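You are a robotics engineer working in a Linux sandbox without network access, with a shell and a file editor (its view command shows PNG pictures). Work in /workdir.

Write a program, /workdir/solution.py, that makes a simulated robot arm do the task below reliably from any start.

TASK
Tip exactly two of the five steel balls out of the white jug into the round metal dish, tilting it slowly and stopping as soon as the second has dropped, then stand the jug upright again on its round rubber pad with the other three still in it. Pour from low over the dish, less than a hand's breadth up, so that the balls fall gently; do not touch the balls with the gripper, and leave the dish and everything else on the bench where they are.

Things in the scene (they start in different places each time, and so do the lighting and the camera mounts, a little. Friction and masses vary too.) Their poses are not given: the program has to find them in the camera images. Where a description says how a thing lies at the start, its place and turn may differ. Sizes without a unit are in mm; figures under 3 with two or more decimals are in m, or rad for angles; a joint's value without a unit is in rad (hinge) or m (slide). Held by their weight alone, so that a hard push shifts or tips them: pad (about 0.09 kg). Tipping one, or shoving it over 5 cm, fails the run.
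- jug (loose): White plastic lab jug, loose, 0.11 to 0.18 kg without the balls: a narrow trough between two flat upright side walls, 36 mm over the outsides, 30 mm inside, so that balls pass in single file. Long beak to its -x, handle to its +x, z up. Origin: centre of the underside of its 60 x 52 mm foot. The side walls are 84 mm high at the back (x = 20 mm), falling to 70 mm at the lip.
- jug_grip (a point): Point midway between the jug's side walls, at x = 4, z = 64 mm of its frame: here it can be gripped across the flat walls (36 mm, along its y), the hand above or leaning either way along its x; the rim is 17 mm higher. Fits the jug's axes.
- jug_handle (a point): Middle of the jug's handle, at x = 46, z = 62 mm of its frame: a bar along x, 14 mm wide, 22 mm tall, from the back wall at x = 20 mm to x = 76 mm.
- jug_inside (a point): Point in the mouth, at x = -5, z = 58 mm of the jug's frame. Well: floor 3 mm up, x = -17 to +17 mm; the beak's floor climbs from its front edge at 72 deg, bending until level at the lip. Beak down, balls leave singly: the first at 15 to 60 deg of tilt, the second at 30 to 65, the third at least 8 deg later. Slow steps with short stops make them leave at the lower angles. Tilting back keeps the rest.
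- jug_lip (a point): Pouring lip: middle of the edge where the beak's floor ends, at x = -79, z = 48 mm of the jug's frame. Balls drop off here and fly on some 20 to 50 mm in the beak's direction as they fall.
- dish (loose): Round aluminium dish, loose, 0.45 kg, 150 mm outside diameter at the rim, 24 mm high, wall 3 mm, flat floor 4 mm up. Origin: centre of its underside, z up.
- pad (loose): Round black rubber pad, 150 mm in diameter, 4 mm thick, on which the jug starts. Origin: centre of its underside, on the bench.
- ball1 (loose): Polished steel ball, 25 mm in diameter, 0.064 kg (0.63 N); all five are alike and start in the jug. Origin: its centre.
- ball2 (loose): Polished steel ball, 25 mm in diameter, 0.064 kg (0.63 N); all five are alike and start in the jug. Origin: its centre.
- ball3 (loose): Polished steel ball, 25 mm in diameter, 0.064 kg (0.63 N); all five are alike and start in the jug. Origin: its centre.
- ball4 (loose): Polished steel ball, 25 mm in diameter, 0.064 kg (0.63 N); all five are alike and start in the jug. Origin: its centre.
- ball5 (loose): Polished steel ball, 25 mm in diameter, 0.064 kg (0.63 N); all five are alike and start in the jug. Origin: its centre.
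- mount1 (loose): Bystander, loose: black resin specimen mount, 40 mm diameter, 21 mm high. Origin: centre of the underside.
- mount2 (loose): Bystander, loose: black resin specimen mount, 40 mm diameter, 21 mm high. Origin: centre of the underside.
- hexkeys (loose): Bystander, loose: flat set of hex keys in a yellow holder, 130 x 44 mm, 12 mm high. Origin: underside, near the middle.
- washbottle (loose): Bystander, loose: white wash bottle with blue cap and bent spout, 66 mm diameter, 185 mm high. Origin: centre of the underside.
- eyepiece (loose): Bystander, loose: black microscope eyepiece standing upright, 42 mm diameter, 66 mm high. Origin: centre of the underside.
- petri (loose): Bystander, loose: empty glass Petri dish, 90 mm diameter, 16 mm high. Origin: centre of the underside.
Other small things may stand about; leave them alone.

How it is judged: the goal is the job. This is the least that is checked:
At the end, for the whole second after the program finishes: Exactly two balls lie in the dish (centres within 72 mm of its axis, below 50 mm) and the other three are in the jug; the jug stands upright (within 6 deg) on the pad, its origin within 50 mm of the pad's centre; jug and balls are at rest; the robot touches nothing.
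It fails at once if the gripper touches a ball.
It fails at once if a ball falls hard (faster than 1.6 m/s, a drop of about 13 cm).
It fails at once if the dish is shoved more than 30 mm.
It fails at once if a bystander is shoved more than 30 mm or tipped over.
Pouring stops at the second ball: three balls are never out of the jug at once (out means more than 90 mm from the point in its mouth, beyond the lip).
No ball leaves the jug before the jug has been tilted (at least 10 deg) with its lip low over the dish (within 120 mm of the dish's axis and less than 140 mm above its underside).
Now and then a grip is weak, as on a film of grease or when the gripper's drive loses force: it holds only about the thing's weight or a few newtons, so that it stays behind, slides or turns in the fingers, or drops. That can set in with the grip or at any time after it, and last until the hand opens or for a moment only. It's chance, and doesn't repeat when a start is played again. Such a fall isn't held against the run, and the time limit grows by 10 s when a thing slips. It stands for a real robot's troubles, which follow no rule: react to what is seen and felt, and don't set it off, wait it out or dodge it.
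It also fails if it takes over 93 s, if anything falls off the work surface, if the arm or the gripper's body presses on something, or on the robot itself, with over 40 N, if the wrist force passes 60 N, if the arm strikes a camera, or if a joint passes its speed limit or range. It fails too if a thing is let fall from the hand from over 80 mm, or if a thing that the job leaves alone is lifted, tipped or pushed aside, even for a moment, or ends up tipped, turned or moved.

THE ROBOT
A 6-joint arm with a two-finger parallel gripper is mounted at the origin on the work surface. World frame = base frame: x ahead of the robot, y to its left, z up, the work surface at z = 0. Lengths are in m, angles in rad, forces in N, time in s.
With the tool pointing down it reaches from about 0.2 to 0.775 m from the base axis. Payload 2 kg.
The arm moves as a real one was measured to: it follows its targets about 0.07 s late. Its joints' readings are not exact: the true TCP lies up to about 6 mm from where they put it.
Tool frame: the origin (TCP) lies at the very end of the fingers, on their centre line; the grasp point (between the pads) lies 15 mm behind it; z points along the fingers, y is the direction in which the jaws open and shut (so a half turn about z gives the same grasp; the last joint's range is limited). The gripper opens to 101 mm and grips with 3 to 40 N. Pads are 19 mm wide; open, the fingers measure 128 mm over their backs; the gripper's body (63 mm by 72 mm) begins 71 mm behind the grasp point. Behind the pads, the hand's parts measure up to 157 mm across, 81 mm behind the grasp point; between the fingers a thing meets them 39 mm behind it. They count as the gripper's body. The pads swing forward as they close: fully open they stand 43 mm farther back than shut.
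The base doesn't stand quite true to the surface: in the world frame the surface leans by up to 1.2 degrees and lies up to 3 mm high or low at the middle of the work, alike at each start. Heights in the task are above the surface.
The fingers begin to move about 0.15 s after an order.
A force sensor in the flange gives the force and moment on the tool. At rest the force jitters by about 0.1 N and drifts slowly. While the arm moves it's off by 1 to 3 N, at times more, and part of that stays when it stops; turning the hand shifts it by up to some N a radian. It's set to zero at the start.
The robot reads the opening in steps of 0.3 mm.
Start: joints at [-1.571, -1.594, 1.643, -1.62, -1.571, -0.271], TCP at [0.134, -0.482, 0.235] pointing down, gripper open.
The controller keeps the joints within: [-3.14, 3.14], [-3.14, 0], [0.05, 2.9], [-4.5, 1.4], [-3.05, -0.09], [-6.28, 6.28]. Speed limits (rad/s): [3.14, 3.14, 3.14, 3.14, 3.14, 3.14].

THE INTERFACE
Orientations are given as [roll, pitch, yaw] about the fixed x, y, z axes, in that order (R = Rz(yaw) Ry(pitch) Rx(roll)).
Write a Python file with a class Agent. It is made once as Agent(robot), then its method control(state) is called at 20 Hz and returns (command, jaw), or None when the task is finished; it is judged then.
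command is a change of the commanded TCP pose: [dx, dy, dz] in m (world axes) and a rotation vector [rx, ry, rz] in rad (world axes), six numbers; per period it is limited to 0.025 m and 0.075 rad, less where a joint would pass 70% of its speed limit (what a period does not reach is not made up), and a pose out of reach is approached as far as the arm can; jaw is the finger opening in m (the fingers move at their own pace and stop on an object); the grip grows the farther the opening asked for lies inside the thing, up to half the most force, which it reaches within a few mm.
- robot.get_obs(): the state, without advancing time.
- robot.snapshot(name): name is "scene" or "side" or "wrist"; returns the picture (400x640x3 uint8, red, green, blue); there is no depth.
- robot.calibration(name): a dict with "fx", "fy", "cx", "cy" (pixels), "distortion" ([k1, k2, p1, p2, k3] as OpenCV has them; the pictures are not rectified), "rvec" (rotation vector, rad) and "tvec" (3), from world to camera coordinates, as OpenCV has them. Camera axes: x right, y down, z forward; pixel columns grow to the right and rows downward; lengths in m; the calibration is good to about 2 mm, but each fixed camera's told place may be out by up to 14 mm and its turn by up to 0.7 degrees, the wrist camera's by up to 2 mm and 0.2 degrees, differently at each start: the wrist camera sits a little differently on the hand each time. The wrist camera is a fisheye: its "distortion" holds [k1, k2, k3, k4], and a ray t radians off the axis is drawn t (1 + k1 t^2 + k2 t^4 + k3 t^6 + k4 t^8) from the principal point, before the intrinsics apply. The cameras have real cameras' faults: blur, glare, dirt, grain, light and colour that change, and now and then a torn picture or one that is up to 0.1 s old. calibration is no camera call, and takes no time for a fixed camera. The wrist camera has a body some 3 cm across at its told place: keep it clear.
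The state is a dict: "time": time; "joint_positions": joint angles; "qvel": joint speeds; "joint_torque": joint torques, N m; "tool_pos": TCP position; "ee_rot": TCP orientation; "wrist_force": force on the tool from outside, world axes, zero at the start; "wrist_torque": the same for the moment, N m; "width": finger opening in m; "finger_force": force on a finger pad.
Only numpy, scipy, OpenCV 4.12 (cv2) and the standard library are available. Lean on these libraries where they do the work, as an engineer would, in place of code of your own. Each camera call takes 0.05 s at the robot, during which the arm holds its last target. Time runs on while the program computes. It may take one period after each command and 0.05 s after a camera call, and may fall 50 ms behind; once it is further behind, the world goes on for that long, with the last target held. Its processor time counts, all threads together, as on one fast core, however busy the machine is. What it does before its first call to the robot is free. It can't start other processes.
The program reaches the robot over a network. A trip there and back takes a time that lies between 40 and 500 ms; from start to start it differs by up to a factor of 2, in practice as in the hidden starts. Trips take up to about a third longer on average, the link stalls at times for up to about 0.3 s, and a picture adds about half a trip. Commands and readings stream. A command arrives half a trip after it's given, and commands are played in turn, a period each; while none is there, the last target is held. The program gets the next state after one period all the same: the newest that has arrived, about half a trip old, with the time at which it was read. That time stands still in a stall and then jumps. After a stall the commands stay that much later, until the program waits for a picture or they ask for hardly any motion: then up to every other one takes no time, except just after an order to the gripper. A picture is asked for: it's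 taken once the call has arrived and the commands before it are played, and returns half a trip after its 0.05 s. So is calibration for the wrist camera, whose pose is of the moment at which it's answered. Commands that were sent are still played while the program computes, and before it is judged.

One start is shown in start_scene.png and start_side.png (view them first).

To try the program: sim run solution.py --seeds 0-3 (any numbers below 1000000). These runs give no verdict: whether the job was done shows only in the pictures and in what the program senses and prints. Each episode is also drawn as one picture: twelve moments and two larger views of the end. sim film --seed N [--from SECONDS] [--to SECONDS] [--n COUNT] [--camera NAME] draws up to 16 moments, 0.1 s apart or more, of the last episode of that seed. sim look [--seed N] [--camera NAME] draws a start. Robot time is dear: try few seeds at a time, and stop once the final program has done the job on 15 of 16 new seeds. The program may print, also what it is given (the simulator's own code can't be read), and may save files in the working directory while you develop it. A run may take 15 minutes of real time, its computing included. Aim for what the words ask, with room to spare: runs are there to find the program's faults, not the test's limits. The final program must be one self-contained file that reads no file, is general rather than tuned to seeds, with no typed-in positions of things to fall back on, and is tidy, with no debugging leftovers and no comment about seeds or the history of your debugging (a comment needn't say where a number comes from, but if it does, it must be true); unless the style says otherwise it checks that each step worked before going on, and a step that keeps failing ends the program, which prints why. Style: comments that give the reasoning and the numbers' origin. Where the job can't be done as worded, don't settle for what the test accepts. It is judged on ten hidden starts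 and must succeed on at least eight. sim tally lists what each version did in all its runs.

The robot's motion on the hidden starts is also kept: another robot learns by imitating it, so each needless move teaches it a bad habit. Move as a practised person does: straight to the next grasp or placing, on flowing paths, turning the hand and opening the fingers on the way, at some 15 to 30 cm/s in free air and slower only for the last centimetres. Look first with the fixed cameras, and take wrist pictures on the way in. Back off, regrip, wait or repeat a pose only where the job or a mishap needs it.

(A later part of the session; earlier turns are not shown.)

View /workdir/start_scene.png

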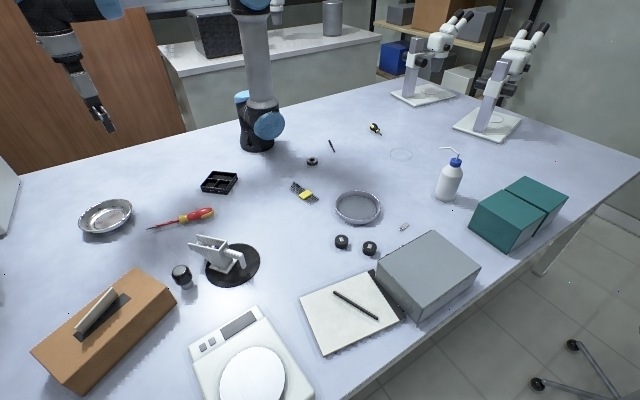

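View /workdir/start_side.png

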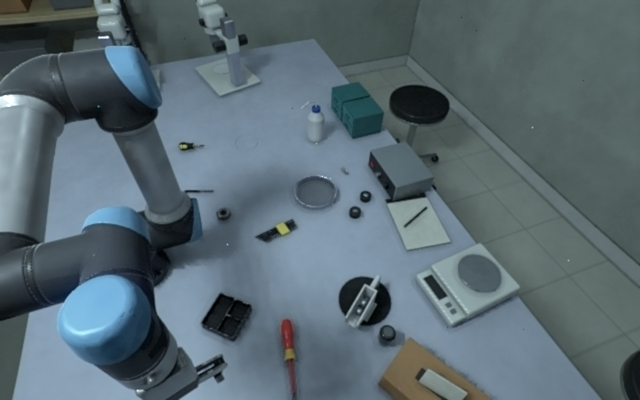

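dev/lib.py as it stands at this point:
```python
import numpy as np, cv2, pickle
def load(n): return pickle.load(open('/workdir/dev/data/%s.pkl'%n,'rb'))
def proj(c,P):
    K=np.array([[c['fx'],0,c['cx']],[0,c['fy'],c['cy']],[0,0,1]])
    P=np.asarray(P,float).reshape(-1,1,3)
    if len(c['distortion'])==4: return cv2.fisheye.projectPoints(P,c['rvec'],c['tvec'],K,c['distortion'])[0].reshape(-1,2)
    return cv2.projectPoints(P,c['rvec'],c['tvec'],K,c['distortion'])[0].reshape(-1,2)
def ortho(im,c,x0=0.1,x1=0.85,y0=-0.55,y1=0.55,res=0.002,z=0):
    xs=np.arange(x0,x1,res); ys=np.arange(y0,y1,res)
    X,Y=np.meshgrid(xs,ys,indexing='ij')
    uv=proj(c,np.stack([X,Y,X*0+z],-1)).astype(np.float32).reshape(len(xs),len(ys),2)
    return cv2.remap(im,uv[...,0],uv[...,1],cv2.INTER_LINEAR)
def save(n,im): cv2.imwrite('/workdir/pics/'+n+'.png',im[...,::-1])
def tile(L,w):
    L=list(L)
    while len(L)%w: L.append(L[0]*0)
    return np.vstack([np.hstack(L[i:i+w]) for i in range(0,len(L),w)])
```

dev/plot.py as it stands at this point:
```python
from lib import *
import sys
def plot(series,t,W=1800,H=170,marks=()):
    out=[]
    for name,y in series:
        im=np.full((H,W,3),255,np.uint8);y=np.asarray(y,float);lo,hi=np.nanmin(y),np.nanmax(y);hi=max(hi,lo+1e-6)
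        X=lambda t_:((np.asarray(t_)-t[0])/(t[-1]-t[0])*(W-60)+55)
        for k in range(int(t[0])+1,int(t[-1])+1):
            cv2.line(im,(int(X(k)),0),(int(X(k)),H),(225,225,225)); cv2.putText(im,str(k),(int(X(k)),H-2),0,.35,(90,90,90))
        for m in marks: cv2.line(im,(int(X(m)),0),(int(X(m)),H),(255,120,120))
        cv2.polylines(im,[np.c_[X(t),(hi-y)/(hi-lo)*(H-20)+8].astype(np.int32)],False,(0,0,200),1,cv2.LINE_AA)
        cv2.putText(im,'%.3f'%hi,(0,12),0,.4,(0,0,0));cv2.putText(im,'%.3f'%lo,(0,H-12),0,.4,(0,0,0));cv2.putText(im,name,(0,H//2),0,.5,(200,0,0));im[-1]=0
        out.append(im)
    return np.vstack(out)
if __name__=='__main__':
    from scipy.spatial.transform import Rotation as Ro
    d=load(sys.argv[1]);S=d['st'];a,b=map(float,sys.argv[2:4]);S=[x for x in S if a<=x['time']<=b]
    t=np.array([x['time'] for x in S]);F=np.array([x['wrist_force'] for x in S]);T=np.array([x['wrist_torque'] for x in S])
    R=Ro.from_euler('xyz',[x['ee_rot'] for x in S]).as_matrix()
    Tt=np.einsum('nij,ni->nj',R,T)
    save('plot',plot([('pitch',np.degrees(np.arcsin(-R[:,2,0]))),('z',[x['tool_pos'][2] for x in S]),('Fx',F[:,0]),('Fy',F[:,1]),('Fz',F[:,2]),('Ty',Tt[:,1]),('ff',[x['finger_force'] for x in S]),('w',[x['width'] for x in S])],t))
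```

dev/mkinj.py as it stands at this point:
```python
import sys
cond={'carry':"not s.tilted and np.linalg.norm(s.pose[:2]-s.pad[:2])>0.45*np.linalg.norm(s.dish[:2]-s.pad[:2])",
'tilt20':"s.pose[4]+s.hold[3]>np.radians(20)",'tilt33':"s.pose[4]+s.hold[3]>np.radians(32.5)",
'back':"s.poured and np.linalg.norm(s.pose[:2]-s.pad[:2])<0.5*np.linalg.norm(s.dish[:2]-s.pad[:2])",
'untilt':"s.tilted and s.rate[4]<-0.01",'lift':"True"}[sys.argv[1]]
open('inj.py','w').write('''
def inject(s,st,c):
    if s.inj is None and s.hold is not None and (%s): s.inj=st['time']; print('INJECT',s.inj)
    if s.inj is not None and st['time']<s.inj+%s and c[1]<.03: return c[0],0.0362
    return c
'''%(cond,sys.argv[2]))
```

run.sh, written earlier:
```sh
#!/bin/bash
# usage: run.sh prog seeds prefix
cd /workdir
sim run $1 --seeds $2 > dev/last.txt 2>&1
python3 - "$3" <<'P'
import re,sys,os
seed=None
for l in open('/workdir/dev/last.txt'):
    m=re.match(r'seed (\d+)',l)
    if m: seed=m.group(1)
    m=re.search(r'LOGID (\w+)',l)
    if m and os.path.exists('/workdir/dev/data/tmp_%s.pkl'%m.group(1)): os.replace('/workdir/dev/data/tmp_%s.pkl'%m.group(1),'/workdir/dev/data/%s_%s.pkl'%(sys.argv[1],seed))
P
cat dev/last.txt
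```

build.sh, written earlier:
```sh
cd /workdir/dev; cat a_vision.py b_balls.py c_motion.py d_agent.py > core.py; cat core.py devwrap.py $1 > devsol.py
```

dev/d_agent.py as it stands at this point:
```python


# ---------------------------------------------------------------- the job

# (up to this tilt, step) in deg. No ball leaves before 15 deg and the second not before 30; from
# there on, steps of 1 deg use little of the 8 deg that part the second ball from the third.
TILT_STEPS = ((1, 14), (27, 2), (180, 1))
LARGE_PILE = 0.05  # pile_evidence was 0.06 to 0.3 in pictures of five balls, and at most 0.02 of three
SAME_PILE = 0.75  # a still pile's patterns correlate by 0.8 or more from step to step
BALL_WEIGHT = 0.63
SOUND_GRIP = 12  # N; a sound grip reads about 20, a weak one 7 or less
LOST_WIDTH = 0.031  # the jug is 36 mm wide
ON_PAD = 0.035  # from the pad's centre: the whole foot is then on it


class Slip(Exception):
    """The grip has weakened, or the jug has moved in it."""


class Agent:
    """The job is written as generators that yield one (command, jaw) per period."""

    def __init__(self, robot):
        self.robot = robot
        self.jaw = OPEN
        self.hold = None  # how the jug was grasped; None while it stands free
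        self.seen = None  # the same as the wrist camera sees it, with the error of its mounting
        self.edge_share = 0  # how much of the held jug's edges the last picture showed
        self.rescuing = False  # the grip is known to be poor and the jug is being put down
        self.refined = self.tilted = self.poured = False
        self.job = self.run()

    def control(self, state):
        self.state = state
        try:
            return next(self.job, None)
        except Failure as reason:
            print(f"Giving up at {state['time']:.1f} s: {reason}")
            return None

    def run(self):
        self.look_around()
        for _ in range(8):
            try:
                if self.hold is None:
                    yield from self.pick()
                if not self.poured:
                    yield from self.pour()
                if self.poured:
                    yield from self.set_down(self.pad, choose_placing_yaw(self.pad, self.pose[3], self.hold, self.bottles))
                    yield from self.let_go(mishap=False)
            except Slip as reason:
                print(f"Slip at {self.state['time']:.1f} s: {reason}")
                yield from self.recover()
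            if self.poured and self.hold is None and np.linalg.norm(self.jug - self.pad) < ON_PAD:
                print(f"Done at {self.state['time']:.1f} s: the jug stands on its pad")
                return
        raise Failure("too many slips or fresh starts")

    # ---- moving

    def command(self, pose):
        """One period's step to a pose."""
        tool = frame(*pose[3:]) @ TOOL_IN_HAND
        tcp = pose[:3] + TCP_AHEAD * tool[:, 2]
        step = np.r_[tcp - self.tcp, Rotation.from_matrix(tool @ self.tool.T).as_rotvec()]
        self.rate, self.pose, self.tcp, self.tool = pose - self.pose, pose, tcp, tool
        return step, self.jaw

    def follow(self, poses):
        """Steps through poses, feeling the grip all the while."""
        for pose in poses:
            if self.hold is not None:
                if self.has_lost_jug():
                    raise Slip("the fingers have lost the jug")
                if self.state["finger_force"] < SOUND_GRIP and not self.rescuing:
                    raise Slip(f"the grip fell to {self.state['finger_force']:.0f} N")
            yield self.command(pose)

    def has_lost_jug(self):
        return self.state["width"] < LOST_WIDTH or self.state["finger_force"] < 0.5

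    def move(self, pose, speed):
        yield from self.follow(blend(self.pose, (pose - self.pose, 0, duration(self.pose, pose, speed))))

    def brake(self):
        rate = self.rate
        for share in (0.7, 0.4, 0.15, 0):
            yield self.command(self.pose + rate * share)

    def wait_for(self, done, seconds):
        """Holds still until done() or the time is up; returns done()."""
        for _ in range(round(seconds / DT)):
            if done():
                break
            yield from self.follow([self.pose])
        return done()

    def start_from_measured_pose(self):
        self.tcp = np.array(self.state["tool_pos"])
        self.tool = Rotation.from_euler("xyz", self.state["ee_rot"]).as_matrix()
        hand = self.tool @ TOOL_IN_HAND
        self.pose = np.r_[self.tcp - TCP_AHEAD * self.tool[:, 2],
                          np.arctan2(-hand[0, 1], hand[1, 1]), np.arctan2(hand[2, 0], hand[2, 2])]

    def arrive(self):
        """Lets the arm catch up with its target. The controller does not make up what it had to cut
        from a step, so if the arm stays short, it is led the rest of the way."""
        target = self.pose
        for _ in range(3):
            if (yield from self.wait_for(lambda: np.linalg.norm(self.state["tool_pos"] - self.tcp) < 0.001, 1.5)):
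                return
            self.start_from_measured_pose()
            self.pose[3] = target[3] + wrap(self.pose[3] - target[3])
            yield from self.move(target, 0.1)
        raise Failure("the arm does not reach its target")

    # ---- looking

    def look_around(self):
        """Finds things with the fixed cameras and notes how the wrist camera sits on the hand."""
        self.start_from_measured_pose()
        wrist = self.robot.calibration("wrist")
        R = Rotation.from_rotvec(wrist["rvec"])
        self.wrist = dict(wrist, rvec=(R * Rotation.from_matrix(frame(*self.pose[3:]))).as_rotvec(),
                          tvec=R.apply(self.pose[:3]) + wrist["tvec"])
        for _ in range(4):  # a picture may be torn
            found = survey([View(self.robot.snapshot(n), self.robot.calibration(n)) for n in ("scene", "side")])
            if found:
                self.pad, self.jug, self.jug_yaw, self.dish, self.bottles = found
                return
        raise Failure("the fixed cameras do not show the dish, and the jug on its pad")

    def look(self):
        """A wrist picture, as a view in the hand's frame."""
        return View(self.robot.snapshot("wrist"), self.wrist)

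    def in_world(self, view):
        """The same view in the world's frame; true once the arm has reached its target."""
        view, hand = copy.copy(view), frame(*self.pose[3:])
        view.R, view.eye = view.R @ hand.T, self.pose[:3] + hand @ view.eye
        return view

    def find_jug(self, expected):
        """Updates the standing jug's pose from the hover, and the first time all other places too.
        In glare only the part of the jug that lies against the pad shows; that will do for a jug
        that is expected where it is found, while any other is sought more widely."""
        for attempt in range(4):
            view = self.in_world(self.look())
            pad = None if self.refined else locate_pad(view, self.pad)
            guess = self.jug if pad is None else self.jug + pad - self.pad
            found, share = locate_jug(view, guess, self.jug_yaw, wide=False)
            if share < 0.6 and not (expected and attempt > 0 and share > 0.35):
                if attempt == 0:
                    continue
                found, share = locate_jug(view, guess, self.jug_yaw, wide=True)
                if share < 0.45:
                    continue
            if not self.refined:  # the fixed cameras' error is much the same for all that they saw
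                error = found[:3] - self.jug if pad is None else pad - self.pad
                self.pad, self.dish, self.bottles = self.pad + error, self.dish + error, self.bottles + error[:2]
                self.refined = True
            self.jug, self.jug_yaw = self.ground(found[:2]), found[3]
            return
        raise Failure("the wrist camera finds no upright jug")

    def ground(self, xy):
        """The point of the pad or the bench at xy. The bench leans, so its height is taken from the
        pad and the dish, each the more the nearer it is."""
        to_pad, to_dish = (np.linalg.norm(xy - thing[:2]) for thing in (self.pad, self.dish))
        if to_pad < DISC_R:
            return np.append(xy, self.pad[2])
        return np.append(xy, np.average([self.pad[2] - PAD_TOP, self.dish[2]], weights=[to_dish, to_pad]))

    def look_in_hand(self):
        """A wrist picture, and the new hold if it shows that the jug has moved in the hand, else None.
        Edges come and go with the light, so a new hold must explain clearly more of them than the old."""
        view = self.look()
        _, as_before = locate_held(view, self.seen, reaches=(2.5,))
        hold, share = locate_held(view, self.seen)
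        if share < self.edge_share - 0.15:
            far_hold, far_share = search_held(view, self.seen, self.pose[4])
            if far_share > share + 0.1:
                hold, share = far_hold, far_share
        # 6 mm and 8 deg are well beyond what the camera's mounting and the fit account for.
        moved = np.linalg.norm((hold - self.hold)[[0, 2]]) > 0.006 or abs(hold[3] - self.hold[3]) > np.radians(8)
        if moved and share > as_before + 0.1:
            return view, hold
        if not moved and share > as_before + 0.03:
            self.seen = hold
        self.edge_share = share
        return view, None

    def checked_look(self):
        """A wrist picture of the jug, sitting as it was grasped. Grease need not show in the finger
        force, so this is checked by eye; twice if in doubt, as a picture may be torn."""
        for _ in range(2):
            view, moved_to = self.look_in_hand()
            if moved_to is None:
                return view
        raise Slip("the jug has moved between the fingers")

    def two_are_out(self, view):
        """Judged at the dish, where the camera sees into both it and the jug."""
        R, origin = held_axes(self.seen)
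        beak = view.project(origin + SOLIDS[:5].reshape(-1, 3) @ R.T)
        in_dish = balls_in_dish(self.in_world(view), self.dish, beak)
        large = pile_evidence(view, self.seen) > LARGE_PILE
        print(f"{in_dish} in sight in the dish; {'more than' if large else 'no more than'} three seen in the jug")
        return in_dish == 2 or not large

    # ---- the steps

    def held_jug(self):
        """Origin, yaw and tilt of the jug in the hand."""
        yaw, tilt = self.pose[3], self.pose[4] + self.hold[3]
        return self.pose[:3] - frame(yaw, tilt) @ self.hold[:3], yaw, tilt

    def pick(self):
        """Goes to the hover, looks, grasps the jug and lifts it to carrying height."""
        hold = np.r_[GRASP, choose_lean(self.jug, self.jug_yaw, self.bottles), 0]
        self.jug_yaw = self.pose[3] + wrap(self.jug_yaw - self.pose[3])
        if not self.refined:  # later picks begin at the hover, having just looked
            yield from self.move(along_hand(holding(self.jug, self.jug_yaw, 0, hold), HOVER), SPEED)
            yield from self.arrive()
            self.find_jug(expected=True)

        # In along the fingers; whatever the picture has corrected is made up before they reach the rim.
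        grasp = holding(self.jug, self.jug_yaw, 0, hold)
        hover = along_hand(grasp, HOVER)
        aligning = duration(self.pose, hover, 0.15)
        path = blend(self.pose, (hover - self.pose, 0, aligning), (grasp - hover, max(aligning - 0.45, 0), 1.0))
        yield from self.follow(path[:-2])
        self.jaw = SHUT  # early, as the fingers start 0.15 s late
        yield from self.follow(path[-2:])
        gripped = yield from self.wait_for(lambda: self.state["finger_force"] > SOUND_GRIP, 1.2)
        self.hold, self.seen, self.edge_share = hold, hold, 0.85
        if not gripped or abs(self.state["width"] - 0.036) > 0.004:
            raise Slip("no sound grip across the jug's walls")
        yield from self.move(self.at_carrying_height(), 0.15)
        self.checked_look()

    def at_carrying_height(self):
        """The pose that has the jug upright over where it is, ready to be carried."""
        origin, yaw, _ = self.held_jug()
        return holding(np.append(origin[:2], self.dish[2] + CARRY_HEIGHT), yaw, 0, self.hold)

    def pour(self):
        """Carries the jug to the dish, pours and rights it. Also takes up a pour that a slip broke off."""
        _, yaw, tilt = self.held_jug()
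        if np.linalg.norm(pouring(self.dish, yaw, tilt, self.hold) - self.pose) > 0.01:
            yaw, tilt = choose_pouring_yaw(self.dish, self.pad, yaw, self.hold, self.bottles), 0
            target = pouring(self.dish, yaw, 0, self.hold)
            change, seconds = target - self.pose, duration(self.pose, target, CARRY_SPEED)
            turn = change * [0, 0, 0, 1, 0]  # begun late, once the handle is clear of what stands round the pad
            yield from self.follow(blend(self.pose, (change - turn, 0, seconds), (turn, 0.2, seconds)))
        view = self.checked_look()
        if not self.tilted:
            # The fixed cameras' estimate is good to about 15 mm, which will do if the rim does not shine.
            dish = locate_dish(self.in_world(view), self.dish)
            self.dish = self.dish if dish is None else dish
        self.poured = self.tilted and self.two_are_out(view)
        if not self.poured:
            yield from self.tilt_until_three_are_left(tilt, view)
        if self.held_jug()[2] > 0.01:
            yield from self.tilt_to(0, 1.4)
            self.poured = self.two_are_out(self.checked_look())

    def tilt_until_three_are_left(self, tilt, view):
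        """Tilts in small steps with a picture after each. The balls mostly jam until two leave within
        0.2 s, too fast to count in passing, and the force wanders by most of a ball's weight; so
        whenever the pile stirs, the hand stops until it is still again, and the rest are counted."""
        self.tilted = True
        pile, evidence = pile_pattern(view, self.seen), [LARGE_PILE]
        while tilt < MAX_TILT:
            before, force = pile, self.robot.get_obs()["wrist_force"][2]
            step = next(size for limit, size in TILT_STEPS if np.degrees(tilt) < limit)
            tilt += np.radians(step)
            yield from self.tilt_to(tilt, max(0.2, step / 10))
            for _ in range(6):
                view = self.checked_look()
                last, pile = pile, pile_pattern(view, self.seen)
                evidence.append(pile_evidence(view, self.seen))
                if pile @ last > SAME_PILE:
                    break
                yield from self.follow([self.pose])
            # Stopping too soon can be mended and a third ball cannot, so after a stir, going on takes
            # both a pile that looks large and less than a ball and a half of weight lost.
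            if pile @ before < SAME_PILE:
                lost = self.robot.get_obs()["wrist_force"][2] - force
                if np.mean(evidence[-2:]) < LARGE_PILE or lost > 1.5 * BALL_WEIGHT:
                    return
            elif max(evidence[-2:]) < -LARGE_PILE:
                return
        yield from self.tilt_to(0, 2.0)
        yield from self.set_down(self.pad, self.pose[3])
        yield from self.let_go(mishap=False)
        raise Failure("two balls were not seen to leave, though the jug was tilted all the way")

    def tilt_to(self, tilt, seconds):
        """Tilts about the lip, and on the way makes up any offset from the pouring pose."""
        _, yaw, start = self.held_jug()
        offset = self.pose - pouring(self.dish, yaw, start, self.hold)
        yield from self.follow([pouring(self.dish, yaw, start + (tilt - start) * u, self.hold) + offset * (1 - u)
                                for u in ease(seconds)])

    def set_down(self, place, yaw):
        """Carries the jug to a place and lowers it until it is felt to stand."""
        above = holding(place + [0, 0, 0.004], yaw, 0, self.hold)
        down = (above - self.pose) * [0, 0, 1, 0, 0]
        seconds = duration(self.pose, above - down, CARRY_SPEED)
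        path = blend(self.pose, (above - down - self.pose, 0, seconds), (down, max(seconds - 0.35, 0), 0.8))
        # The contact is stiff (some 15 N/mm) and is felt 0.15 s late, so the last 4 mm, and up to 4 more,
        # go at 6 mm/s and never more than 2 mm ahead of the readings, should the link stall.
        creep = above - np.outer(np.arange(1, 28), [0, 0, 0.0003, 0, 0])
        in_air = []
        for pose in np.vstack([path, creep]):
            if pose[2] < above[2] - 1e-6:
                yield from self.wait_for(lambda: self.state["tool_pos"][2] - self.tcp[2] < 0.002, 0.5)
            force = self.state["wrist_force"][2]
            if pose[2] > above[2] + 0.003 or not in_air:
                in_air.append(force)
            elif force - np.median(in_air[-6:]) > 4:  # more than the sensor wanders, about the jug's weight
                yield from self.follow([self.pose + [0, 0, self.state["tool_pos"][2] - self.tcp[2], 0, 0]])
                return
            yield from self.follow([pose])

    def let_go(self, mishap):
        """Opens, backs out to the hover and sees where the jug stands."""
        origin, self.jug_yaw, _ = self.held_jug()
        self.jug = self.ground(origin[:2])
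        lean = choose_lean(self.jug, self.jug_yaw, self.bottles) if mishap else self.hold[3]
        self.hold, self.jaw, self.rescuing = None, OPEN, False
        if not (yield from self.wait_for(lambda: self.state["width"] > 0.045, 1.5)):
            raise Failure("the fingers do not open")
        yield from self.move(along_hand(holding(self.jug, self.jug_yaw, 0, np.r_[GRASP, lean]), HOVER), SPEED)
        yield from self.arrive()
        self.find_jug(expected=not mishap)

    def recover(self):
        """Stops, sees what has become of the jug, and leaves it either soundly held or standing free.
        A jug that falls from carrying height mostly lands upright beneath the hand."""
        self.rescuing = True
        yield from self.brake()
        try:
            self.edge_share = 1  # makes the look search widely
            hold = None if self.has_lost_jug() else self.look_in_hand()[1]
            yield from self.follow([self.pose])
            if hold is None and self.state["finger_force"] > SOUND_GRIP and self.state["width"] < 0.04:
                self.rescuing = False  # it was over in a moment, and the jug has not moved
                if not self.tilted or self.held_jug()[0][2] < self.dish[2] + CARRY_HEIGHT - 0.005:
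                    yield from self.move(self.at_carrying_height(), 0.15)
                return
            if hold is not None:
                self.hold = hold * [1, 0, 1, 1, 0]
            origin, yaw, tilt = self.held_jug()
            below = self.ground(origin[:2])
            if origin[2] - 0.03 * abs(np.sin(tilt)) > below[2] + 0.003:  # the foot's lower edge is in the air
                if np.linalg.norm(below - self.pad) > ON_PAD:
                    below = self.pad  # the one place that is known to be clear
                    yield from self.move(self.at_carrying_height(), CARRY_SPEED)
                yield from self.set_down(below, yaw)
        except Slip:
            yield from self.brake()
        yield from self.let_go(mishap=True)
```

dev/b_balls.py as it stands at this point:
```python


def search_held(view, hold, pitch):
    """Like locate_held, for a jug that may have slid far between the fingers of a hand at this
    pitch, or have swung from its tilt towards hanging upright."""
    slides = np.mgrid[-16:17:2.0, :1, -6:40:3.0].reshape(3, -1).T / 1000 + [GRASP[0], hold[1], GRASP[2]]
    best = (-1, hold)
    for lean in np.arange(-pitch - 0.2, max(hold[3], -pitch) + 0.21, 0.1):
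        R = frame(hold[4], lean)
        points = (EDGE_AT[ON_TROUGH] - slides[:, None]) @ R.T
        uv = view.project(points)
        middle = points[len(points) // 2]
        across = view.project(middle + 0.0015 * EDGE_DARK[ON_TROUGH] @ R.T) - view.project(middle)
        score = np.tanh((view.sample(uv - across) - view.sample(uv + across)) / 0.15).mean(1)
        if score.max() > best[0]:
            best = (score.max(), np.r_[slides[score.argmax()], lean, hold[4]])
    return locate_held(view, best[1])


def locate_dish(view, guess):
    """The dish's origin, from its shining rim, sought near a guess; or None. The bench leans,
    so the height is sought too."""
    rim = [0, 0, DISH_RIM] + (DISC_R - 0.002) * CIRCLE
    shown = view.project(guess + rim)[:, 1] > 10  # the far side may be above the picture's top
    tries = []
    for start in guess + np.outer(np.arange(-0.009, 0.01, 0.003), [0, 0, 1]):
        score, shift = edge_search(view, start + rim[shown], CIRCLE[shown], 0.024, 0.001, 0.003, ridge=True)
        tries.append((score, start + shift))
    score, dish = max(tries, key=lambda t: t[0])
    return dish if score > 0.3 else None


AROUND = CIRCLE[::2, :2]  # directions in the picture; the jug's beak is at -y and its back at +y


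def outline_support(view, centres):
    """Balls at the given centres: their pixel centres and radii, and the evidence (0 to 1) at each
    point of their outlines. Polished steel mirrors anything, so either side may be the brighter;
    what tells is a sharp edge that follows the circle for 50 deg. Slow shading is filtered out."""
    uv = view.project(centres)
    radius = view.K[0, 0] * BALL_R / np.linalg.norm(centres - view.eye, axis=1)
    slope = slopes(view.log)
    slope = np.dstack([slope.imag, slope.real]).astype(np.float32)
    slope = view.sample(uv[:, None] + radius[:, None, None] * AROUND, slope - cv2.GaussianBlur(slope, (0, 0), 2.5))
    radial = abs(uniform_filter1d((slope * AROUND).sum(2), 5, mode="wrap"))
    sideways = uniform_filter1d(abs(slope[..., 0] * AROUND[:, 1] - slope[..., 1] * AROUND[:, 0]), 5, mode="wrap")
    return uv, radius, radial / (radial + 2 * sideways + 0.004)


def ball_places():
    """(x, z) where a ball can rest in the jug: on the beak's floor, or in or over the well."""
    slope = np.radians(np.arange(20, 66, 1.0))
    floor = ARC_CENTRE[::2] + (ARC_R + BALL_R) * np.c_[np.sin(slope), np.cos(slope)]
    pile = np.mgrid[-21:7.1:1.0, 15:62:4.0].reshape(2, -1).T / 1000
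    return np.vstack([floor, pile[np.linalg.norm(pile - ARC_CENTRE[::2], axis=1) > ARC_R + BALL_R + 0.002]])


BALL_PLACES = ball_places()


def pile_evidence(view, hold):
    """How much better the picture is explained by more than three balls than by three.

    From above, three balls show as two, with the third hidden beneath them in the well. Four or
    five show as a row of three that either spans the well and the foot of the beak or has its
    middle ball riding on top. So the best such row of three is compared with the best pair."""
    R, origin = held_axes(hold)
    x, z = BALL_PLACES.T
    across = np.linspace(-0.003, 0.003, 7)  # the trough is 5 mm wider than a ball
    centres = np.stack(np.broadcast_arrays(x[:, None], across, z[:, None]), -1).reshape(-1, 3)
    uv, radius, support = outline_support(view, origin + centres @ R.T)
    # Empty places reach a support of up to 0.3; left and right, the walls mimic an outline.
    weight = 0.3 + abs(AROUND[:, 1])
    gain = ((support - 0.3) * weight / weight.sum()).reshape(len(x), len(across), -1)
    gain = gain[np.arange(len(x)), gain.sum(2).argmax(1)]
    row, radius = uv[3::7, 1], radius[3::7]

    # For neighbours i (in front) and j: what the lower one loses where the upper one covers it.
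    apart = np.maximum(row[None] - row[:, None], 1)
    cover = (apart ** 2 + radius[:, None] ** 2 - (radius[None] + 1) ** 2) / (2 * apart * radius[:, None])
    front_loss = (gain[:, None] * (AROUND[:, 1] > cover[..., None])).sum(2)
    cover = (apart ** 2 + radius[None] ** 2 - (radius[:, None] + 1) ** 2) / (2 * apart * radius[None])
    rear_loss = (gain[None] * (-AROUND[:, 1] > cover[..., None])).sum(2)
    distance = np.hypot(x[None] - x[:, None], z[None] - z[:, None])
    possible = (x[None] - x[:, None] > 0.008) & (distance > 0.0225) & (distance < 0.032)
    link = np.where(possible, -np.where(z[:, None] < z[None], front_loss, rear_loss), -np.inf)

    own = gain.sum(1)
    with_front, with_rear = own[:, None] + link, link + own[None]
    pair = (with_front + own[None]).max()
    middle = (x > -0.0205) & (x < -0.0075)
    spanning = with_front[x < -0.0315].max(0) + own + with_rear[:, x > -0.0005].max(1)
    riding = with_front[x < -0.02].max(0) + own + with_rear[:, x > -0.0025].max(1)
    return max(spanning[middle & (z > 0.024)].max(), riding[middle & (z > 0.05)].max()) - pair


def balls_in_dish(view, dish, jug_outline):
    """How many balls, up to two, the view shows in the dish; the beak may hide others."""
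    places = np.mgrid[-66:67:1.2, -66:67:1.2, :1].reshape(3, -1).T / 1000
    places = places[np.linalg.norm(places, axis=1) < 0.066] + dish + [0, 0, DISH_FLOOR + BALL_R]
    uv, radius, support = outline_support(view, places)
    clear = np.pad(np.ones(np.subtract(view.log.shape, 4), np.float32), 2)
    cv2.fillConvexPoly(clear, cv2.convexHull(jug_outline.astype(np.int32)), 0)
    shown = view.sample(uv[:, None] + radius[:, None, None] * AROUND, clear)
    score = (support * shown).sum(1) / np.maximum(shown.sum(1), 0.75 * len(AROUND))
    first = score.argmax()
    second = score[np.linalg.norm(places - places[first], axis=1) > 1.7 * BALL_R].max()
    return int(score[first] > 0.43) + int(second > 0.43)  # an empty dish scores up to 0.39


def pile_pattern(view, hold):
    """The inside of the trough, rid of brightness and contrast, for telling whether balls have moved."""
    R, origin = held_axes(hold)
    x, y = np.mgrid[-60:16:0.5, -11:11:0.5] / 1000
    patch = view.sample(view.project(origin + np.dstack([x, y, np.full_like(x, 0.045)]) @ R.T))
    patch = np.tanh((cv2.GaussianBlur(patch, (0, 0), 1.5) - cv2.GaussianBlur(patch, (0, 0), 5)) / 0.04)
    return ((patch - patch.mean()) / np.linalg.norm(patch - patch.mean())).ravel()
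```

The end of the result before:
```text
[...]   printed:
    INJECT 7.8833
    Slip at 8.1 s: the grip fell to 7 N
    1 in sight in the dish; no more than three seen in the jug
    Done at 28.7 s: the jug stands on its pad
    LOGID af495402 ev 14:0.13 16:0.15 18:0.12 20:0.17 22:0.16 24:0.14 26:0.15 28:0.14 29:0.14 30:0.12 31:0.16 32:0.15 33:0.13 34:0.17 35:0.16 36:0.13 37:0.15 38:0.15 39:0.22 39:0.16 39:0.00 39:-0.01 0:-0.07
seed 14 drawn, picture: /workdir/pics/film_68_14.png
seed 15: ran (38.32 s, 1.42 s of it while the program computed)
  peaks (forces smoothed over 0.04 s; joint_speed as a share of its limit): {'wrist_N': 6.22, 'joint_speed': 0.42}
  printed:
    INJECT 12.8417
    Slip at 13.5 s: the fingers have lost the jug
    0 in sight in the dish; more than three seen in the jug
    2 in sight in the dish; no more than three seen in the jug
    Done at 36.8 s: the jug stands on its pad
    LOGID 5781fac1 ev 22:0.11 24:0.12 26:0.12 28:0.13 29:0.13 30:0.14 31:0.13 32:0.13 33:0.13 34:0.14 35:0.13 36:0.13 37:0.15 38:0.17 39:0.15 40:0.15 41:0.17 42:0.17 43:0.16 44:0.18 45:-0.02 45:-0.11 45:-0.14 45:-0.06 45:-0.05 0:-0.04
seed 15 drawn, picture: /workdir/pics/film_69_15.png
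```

```bash
cd /workdir/dev; cat > ends.py <<'E'
from lib import *
import sys,glob,os
L=[]
pre=sys.argv[1]
for s in sys.argv[2:]:
    f=max(glob.glob('/workdir/pics/film_*_%s.png'%s),key=os.path.getmtime);im=cv2.imread(f)[...,::-1]
    w=im[675+70:675+330,240:420]; sd=im[675+120:675+380,780:1040]
    a=np.hstack([w,sd]).astype(float);a=(a/np.percentile(a,99.5)*255).clip(0,255).astype(np.uint8);a=cv2.resize(a,None,fx=1.1,fy=1.1,interpolation=cv2.INTER_CUBIC);cv2.putText(a,s,(3,20),0,.7,(255,0,0),2);L.append(a)
save('z',tile(L,4))
E
python3 ends.py x 25 32 38 14 15 16 17; python3 plot.py shake_32 4.5 11
```

View /workdir/pics/z.png

View /workdir/pics/plot.png

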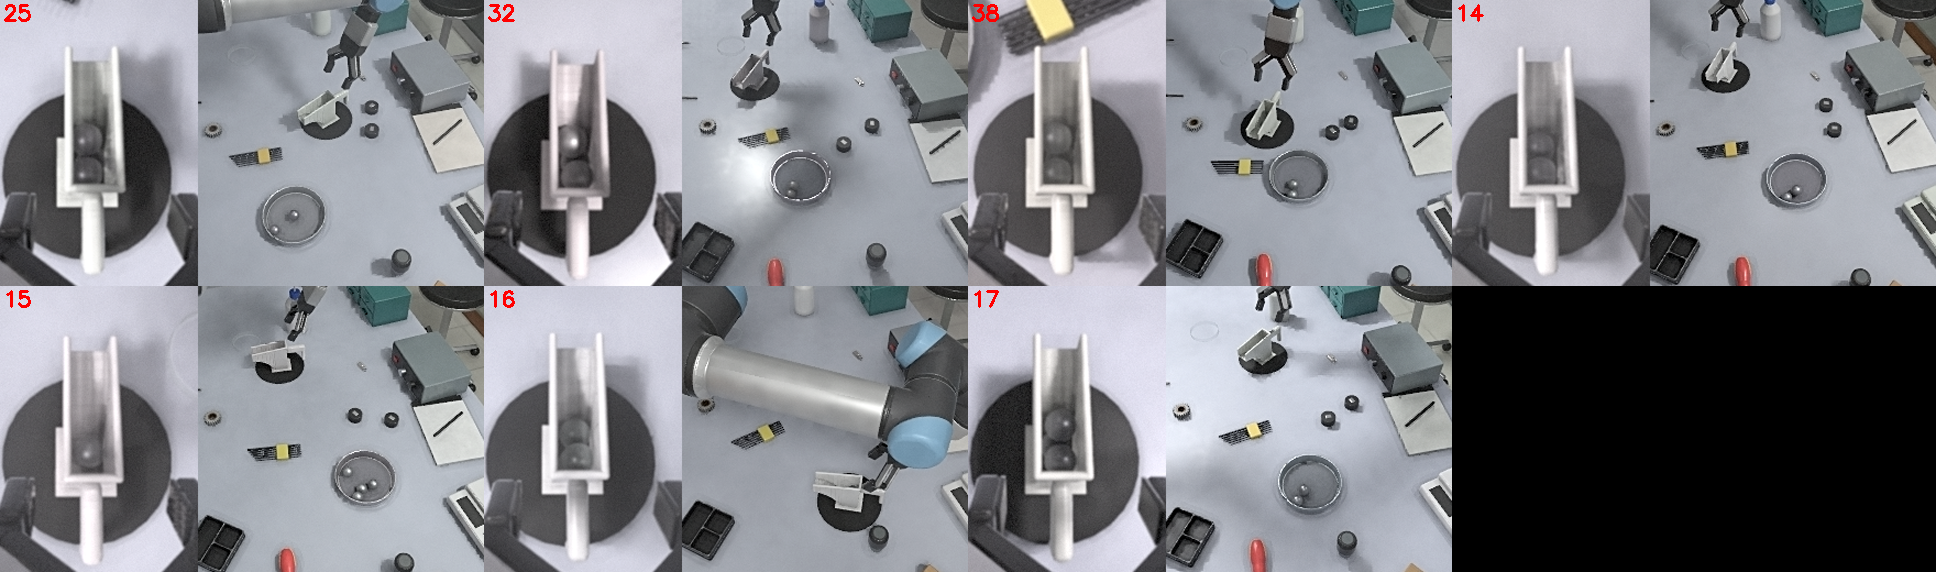

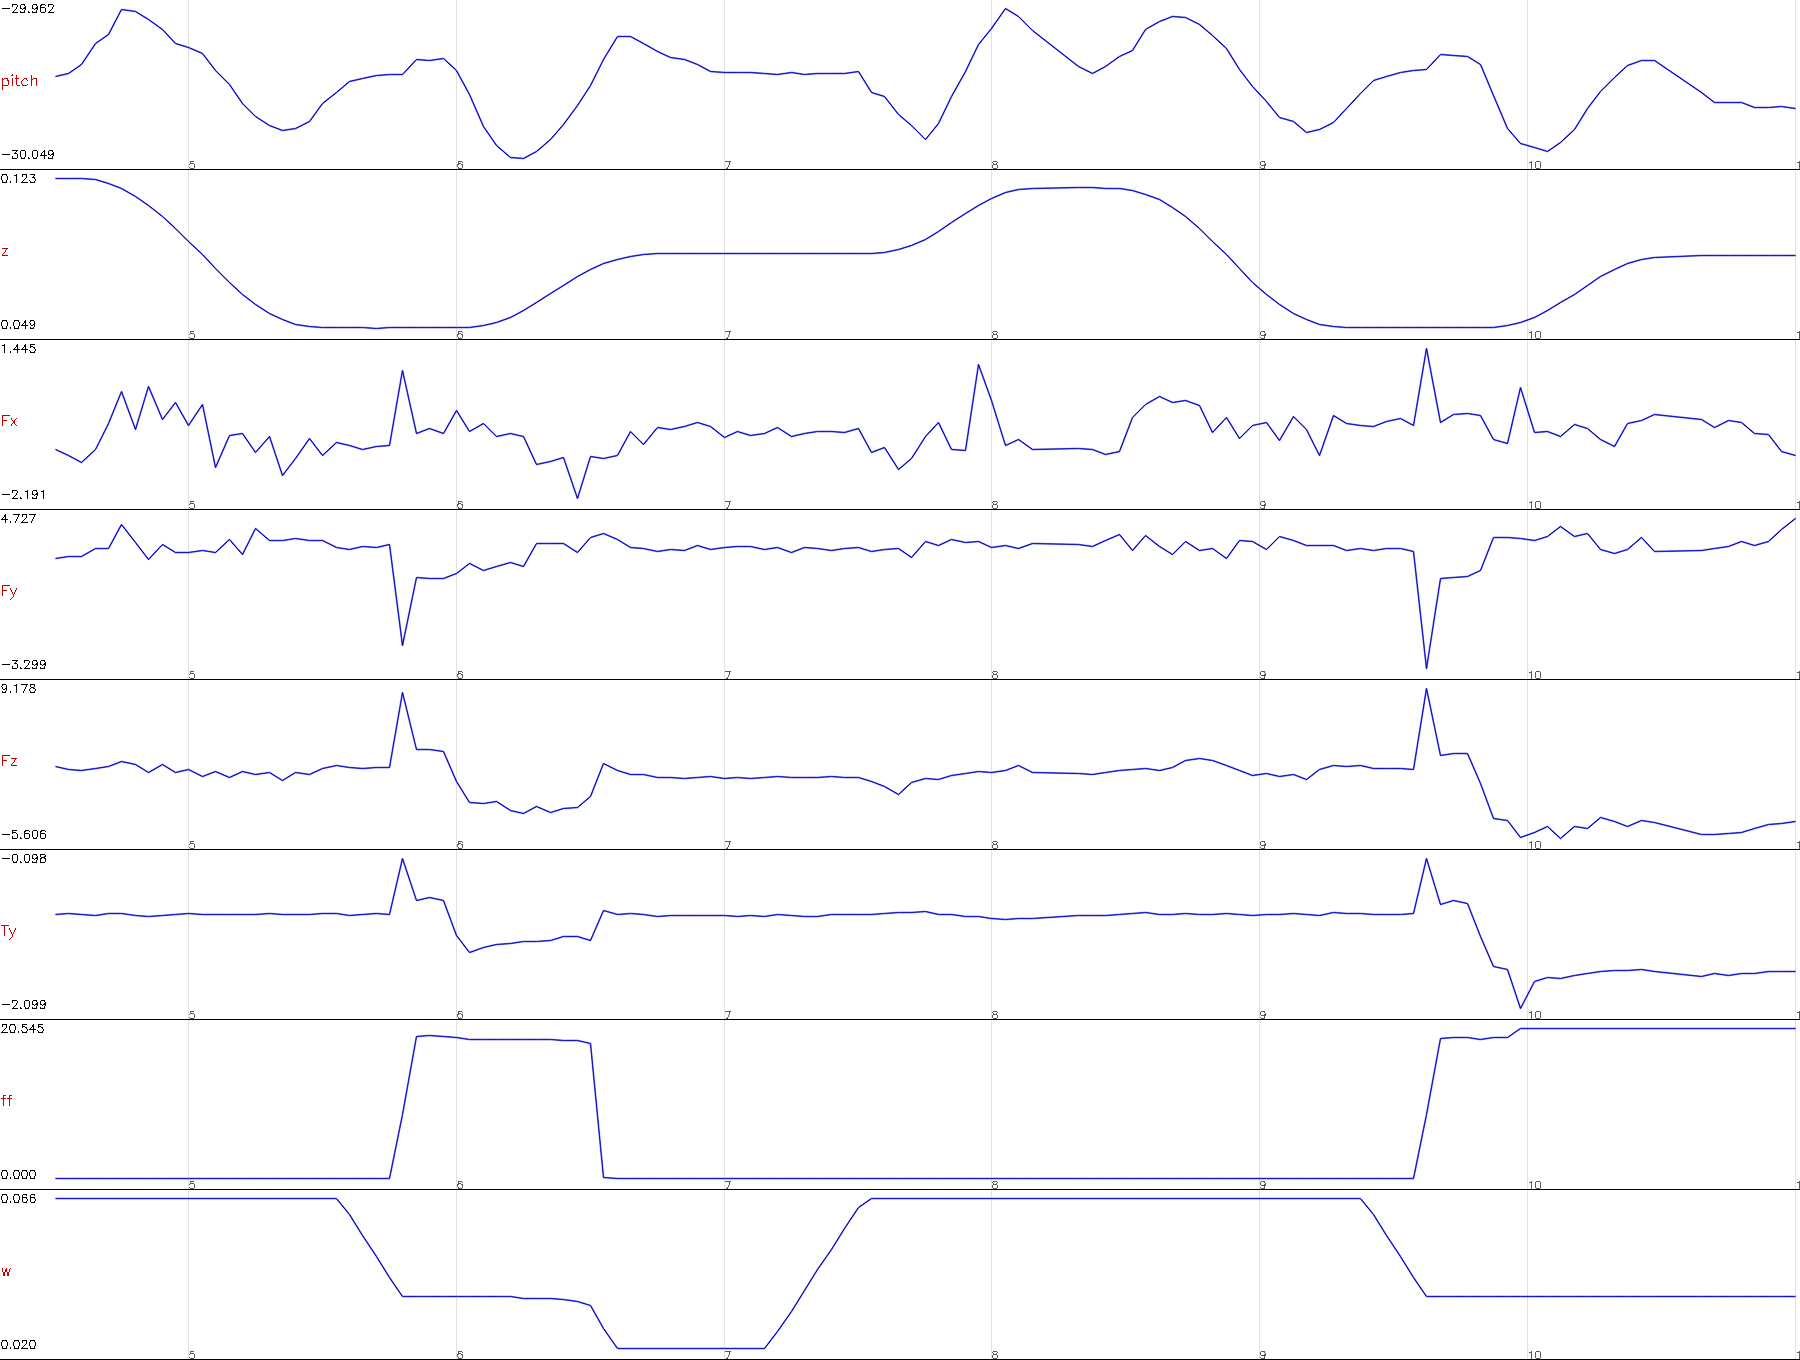

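```bash
cd /workdir/dev; python3 - <<'E'
s=open('d_agent.py').read()
s=s.replace('''TILT_STEPS = ((1, 14), (27, 2), (180, 1))
''','''TILT_STEPS = ((1, 14), (27, 2), (38.5, 1), (180, 2.5))
# The pile gave way at 35 to 39 deg in trials, and the third ball left from 44 deg on. A pile that is
# wedged beyond that would go all at once, so it is only nudged to the higher tilts: by the time the
# first two balls are clear, the jug is back by up to NUDGE, though not below EASED.
JAMMED, EASED, NUDGE = np.radians([39.5, 37, 9])
''')
s=s.replace('''            yield from self.tilt_to(tilt, max(0.2, step / 10))
''','''            if tilt < JAMMED:
                yield from self.tilt_to(tilt, max(0.2, step / 10))
            else:
                yield from self.tilt_to(tilt, 0.35)
                yield from self.tilt_to(max(EASED, tilt - NUDGE), 0.35)
''')
s=s.replace('''        return in_dish == 2 or not large''','''        self.too_many = in_dish > 2
        return in_dish >= 2 or not large''')
s=s.replace("self.refined = self.tilted = self.poured = False","self.refined = self.tilted = self.poured = self.too_many = False")
s=s.replace('''                print(f"Done at''','''                if self.too_many:
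                    raise Failure("the jug is back on its pad, but more than two balls lie in the dish")
                print(f"Done at''')
open('d_agent.py','w').write(s)
s=open('b_balls.py').read()
a=s.index('    first = score.argmax()');b=s.index('def pile_pattern')
s=s[:a]+'''    count = 0
    while score.max() > 0.43:  # an empty dish scores up to 0.39
        score[np.linalg.norm(places - places[score.argmax()], axis=1) < 1.7 * BALL_R] = 0
        count += 1
    return count


'''+s[b:]
s=s.replace("How many balls, up to two, the view","How many balls the view")
open('b_balls.py','w').write(s)
E
python3 mkinj.py tilt20 0.5; bash build.sh inj.py; ./run.sh dev/devsol.py 15,18,19,21 inj2 | grep -v "drawn"; python3 ends.py x 15 18 19 21
```

View /workdir/pics/z.png

```text
seed 15: ran (37.5 s, 1.02 s of it while the program computed)
  peaks (forces smoothed over 0.04 s; joint_speed as a share of its limit): {'wrist_N': 7.5, 'joint_speed': 0.42}
  printed:
    INJECT 12.8167
    Slip at 13.4 s: the fingers have lost the jug
    0 in sight in the dish; more than three seen in the jug
    2 in sight in the dish; no more than three seen in the jug
    Done at 36.0 s: the jug stands on its pad
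    LOGID 7aed6edb ev 22:0.22 0:0.15 14:0.18 16:0.17 18:0.18 20:0.15 22:0.13 24:0.13 26:0.13 28:0.13 29:0.13 30:0.13 31:0.13 32:0.12 33:0.12 34:0.12 35:0.13 36:0.13 37:0.13 38:0.13 39:0.13 37:0.12 37:-0.10 37:-0.18 37:-0.18 0:-0.20
seed 18: ran (35.4 s, 0.82 s of it while the program computed)
  peaks (forces smoothed over 0.04 s; joint_speed as a share of its limit): {'wrist_N': 5.87, 'joint_speed': 0.44}
  printed:
    INJECT 11.9667
    Slip at 12.3 s: the jug has moved between the fingers
    0 in sight in the dish; more than three seen in the jug
    2 in sight in the dish; no more than three seen in the jug
    Done at 33.9 s: the jug stands on its pad
    LOGID 1ade4409 ev 20:0.16 0:0.18 14:0.20 16:0.19 18:0.22 20:0.22 22:0.23 24:0.22 26:0.23 28:0.21 29:0.21 30:0.22 31:0.22 32:0.23 33:0.23 34:0.23 35:0.24 36:0.24 37:0.24 38:0.25 39:0.24 37:0.21 37:0.10 37:-0.22 37:-0.21 0:-0.17
seed 19: ran (35.79 s, 0.93 s of it while the program computed)
  peaks (forces smoothed over 0.04 s; joint_speed as a share of its limit): {'wrist_N': 7.01, 'joint_speed': 0.58}
  printed:
    INJECT 11.95
    Slip at 12.3 s: the jug has moved between the fingers
    0 in sight in the dish; more than three seen in the jug
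    2 in sight in the dish; no more than three seen in the jug
    Done at 34.3 s: the jug stands on its pad
    LOGID 6ade49e5 ev 20:0.20 0:0.10 14:0.13 16:0.15 18:0.14 20:0.16 22:0.13 24:0.14 26:0.14 28:0.15 29:0.12 30:0.11 31:0.12 32:0.10 33:0.13 34:0.15 35:0.16 36:0.15 37:0.16 38:0.16 39:0.17 37:0.17 37:-0.19 37:-0.14 37:-0.21 0:-0.12
seed 21: ran (37.93 s, 0.96 s of it while the program computed)
  peaks (forces smoothed over 0.04 s; joint_speed as a share of its limit): {'wrist_N': 5.58, 'joint_speed': 0.46}
  printed:
    INJECT 12.7083
    Slip at 13.0 s: the grip fell to 10 N
    0 in sight in the dish; more than three seen in the jug
    2 in sight in the dish; no more than three seen in the jug
    Done at 36.4 s: the jug stands on its pad
    LOGID 09e91954 ev 14:0.22 16:0.24 18:0.24 20:0.24 22:0.24 24:0.24 26:0.23 28:0.21 29:0.17 30:0.15 31:0.14 32:0.13 33:0.11 34:0.14 35:0.14 36:0.14 37:0.15 37:0.14 38:0.13 39:0.18 37:0.13 37:0.13 38:-0.13 38:-0.21 38:-0.20 0:-0.28
4 run
```

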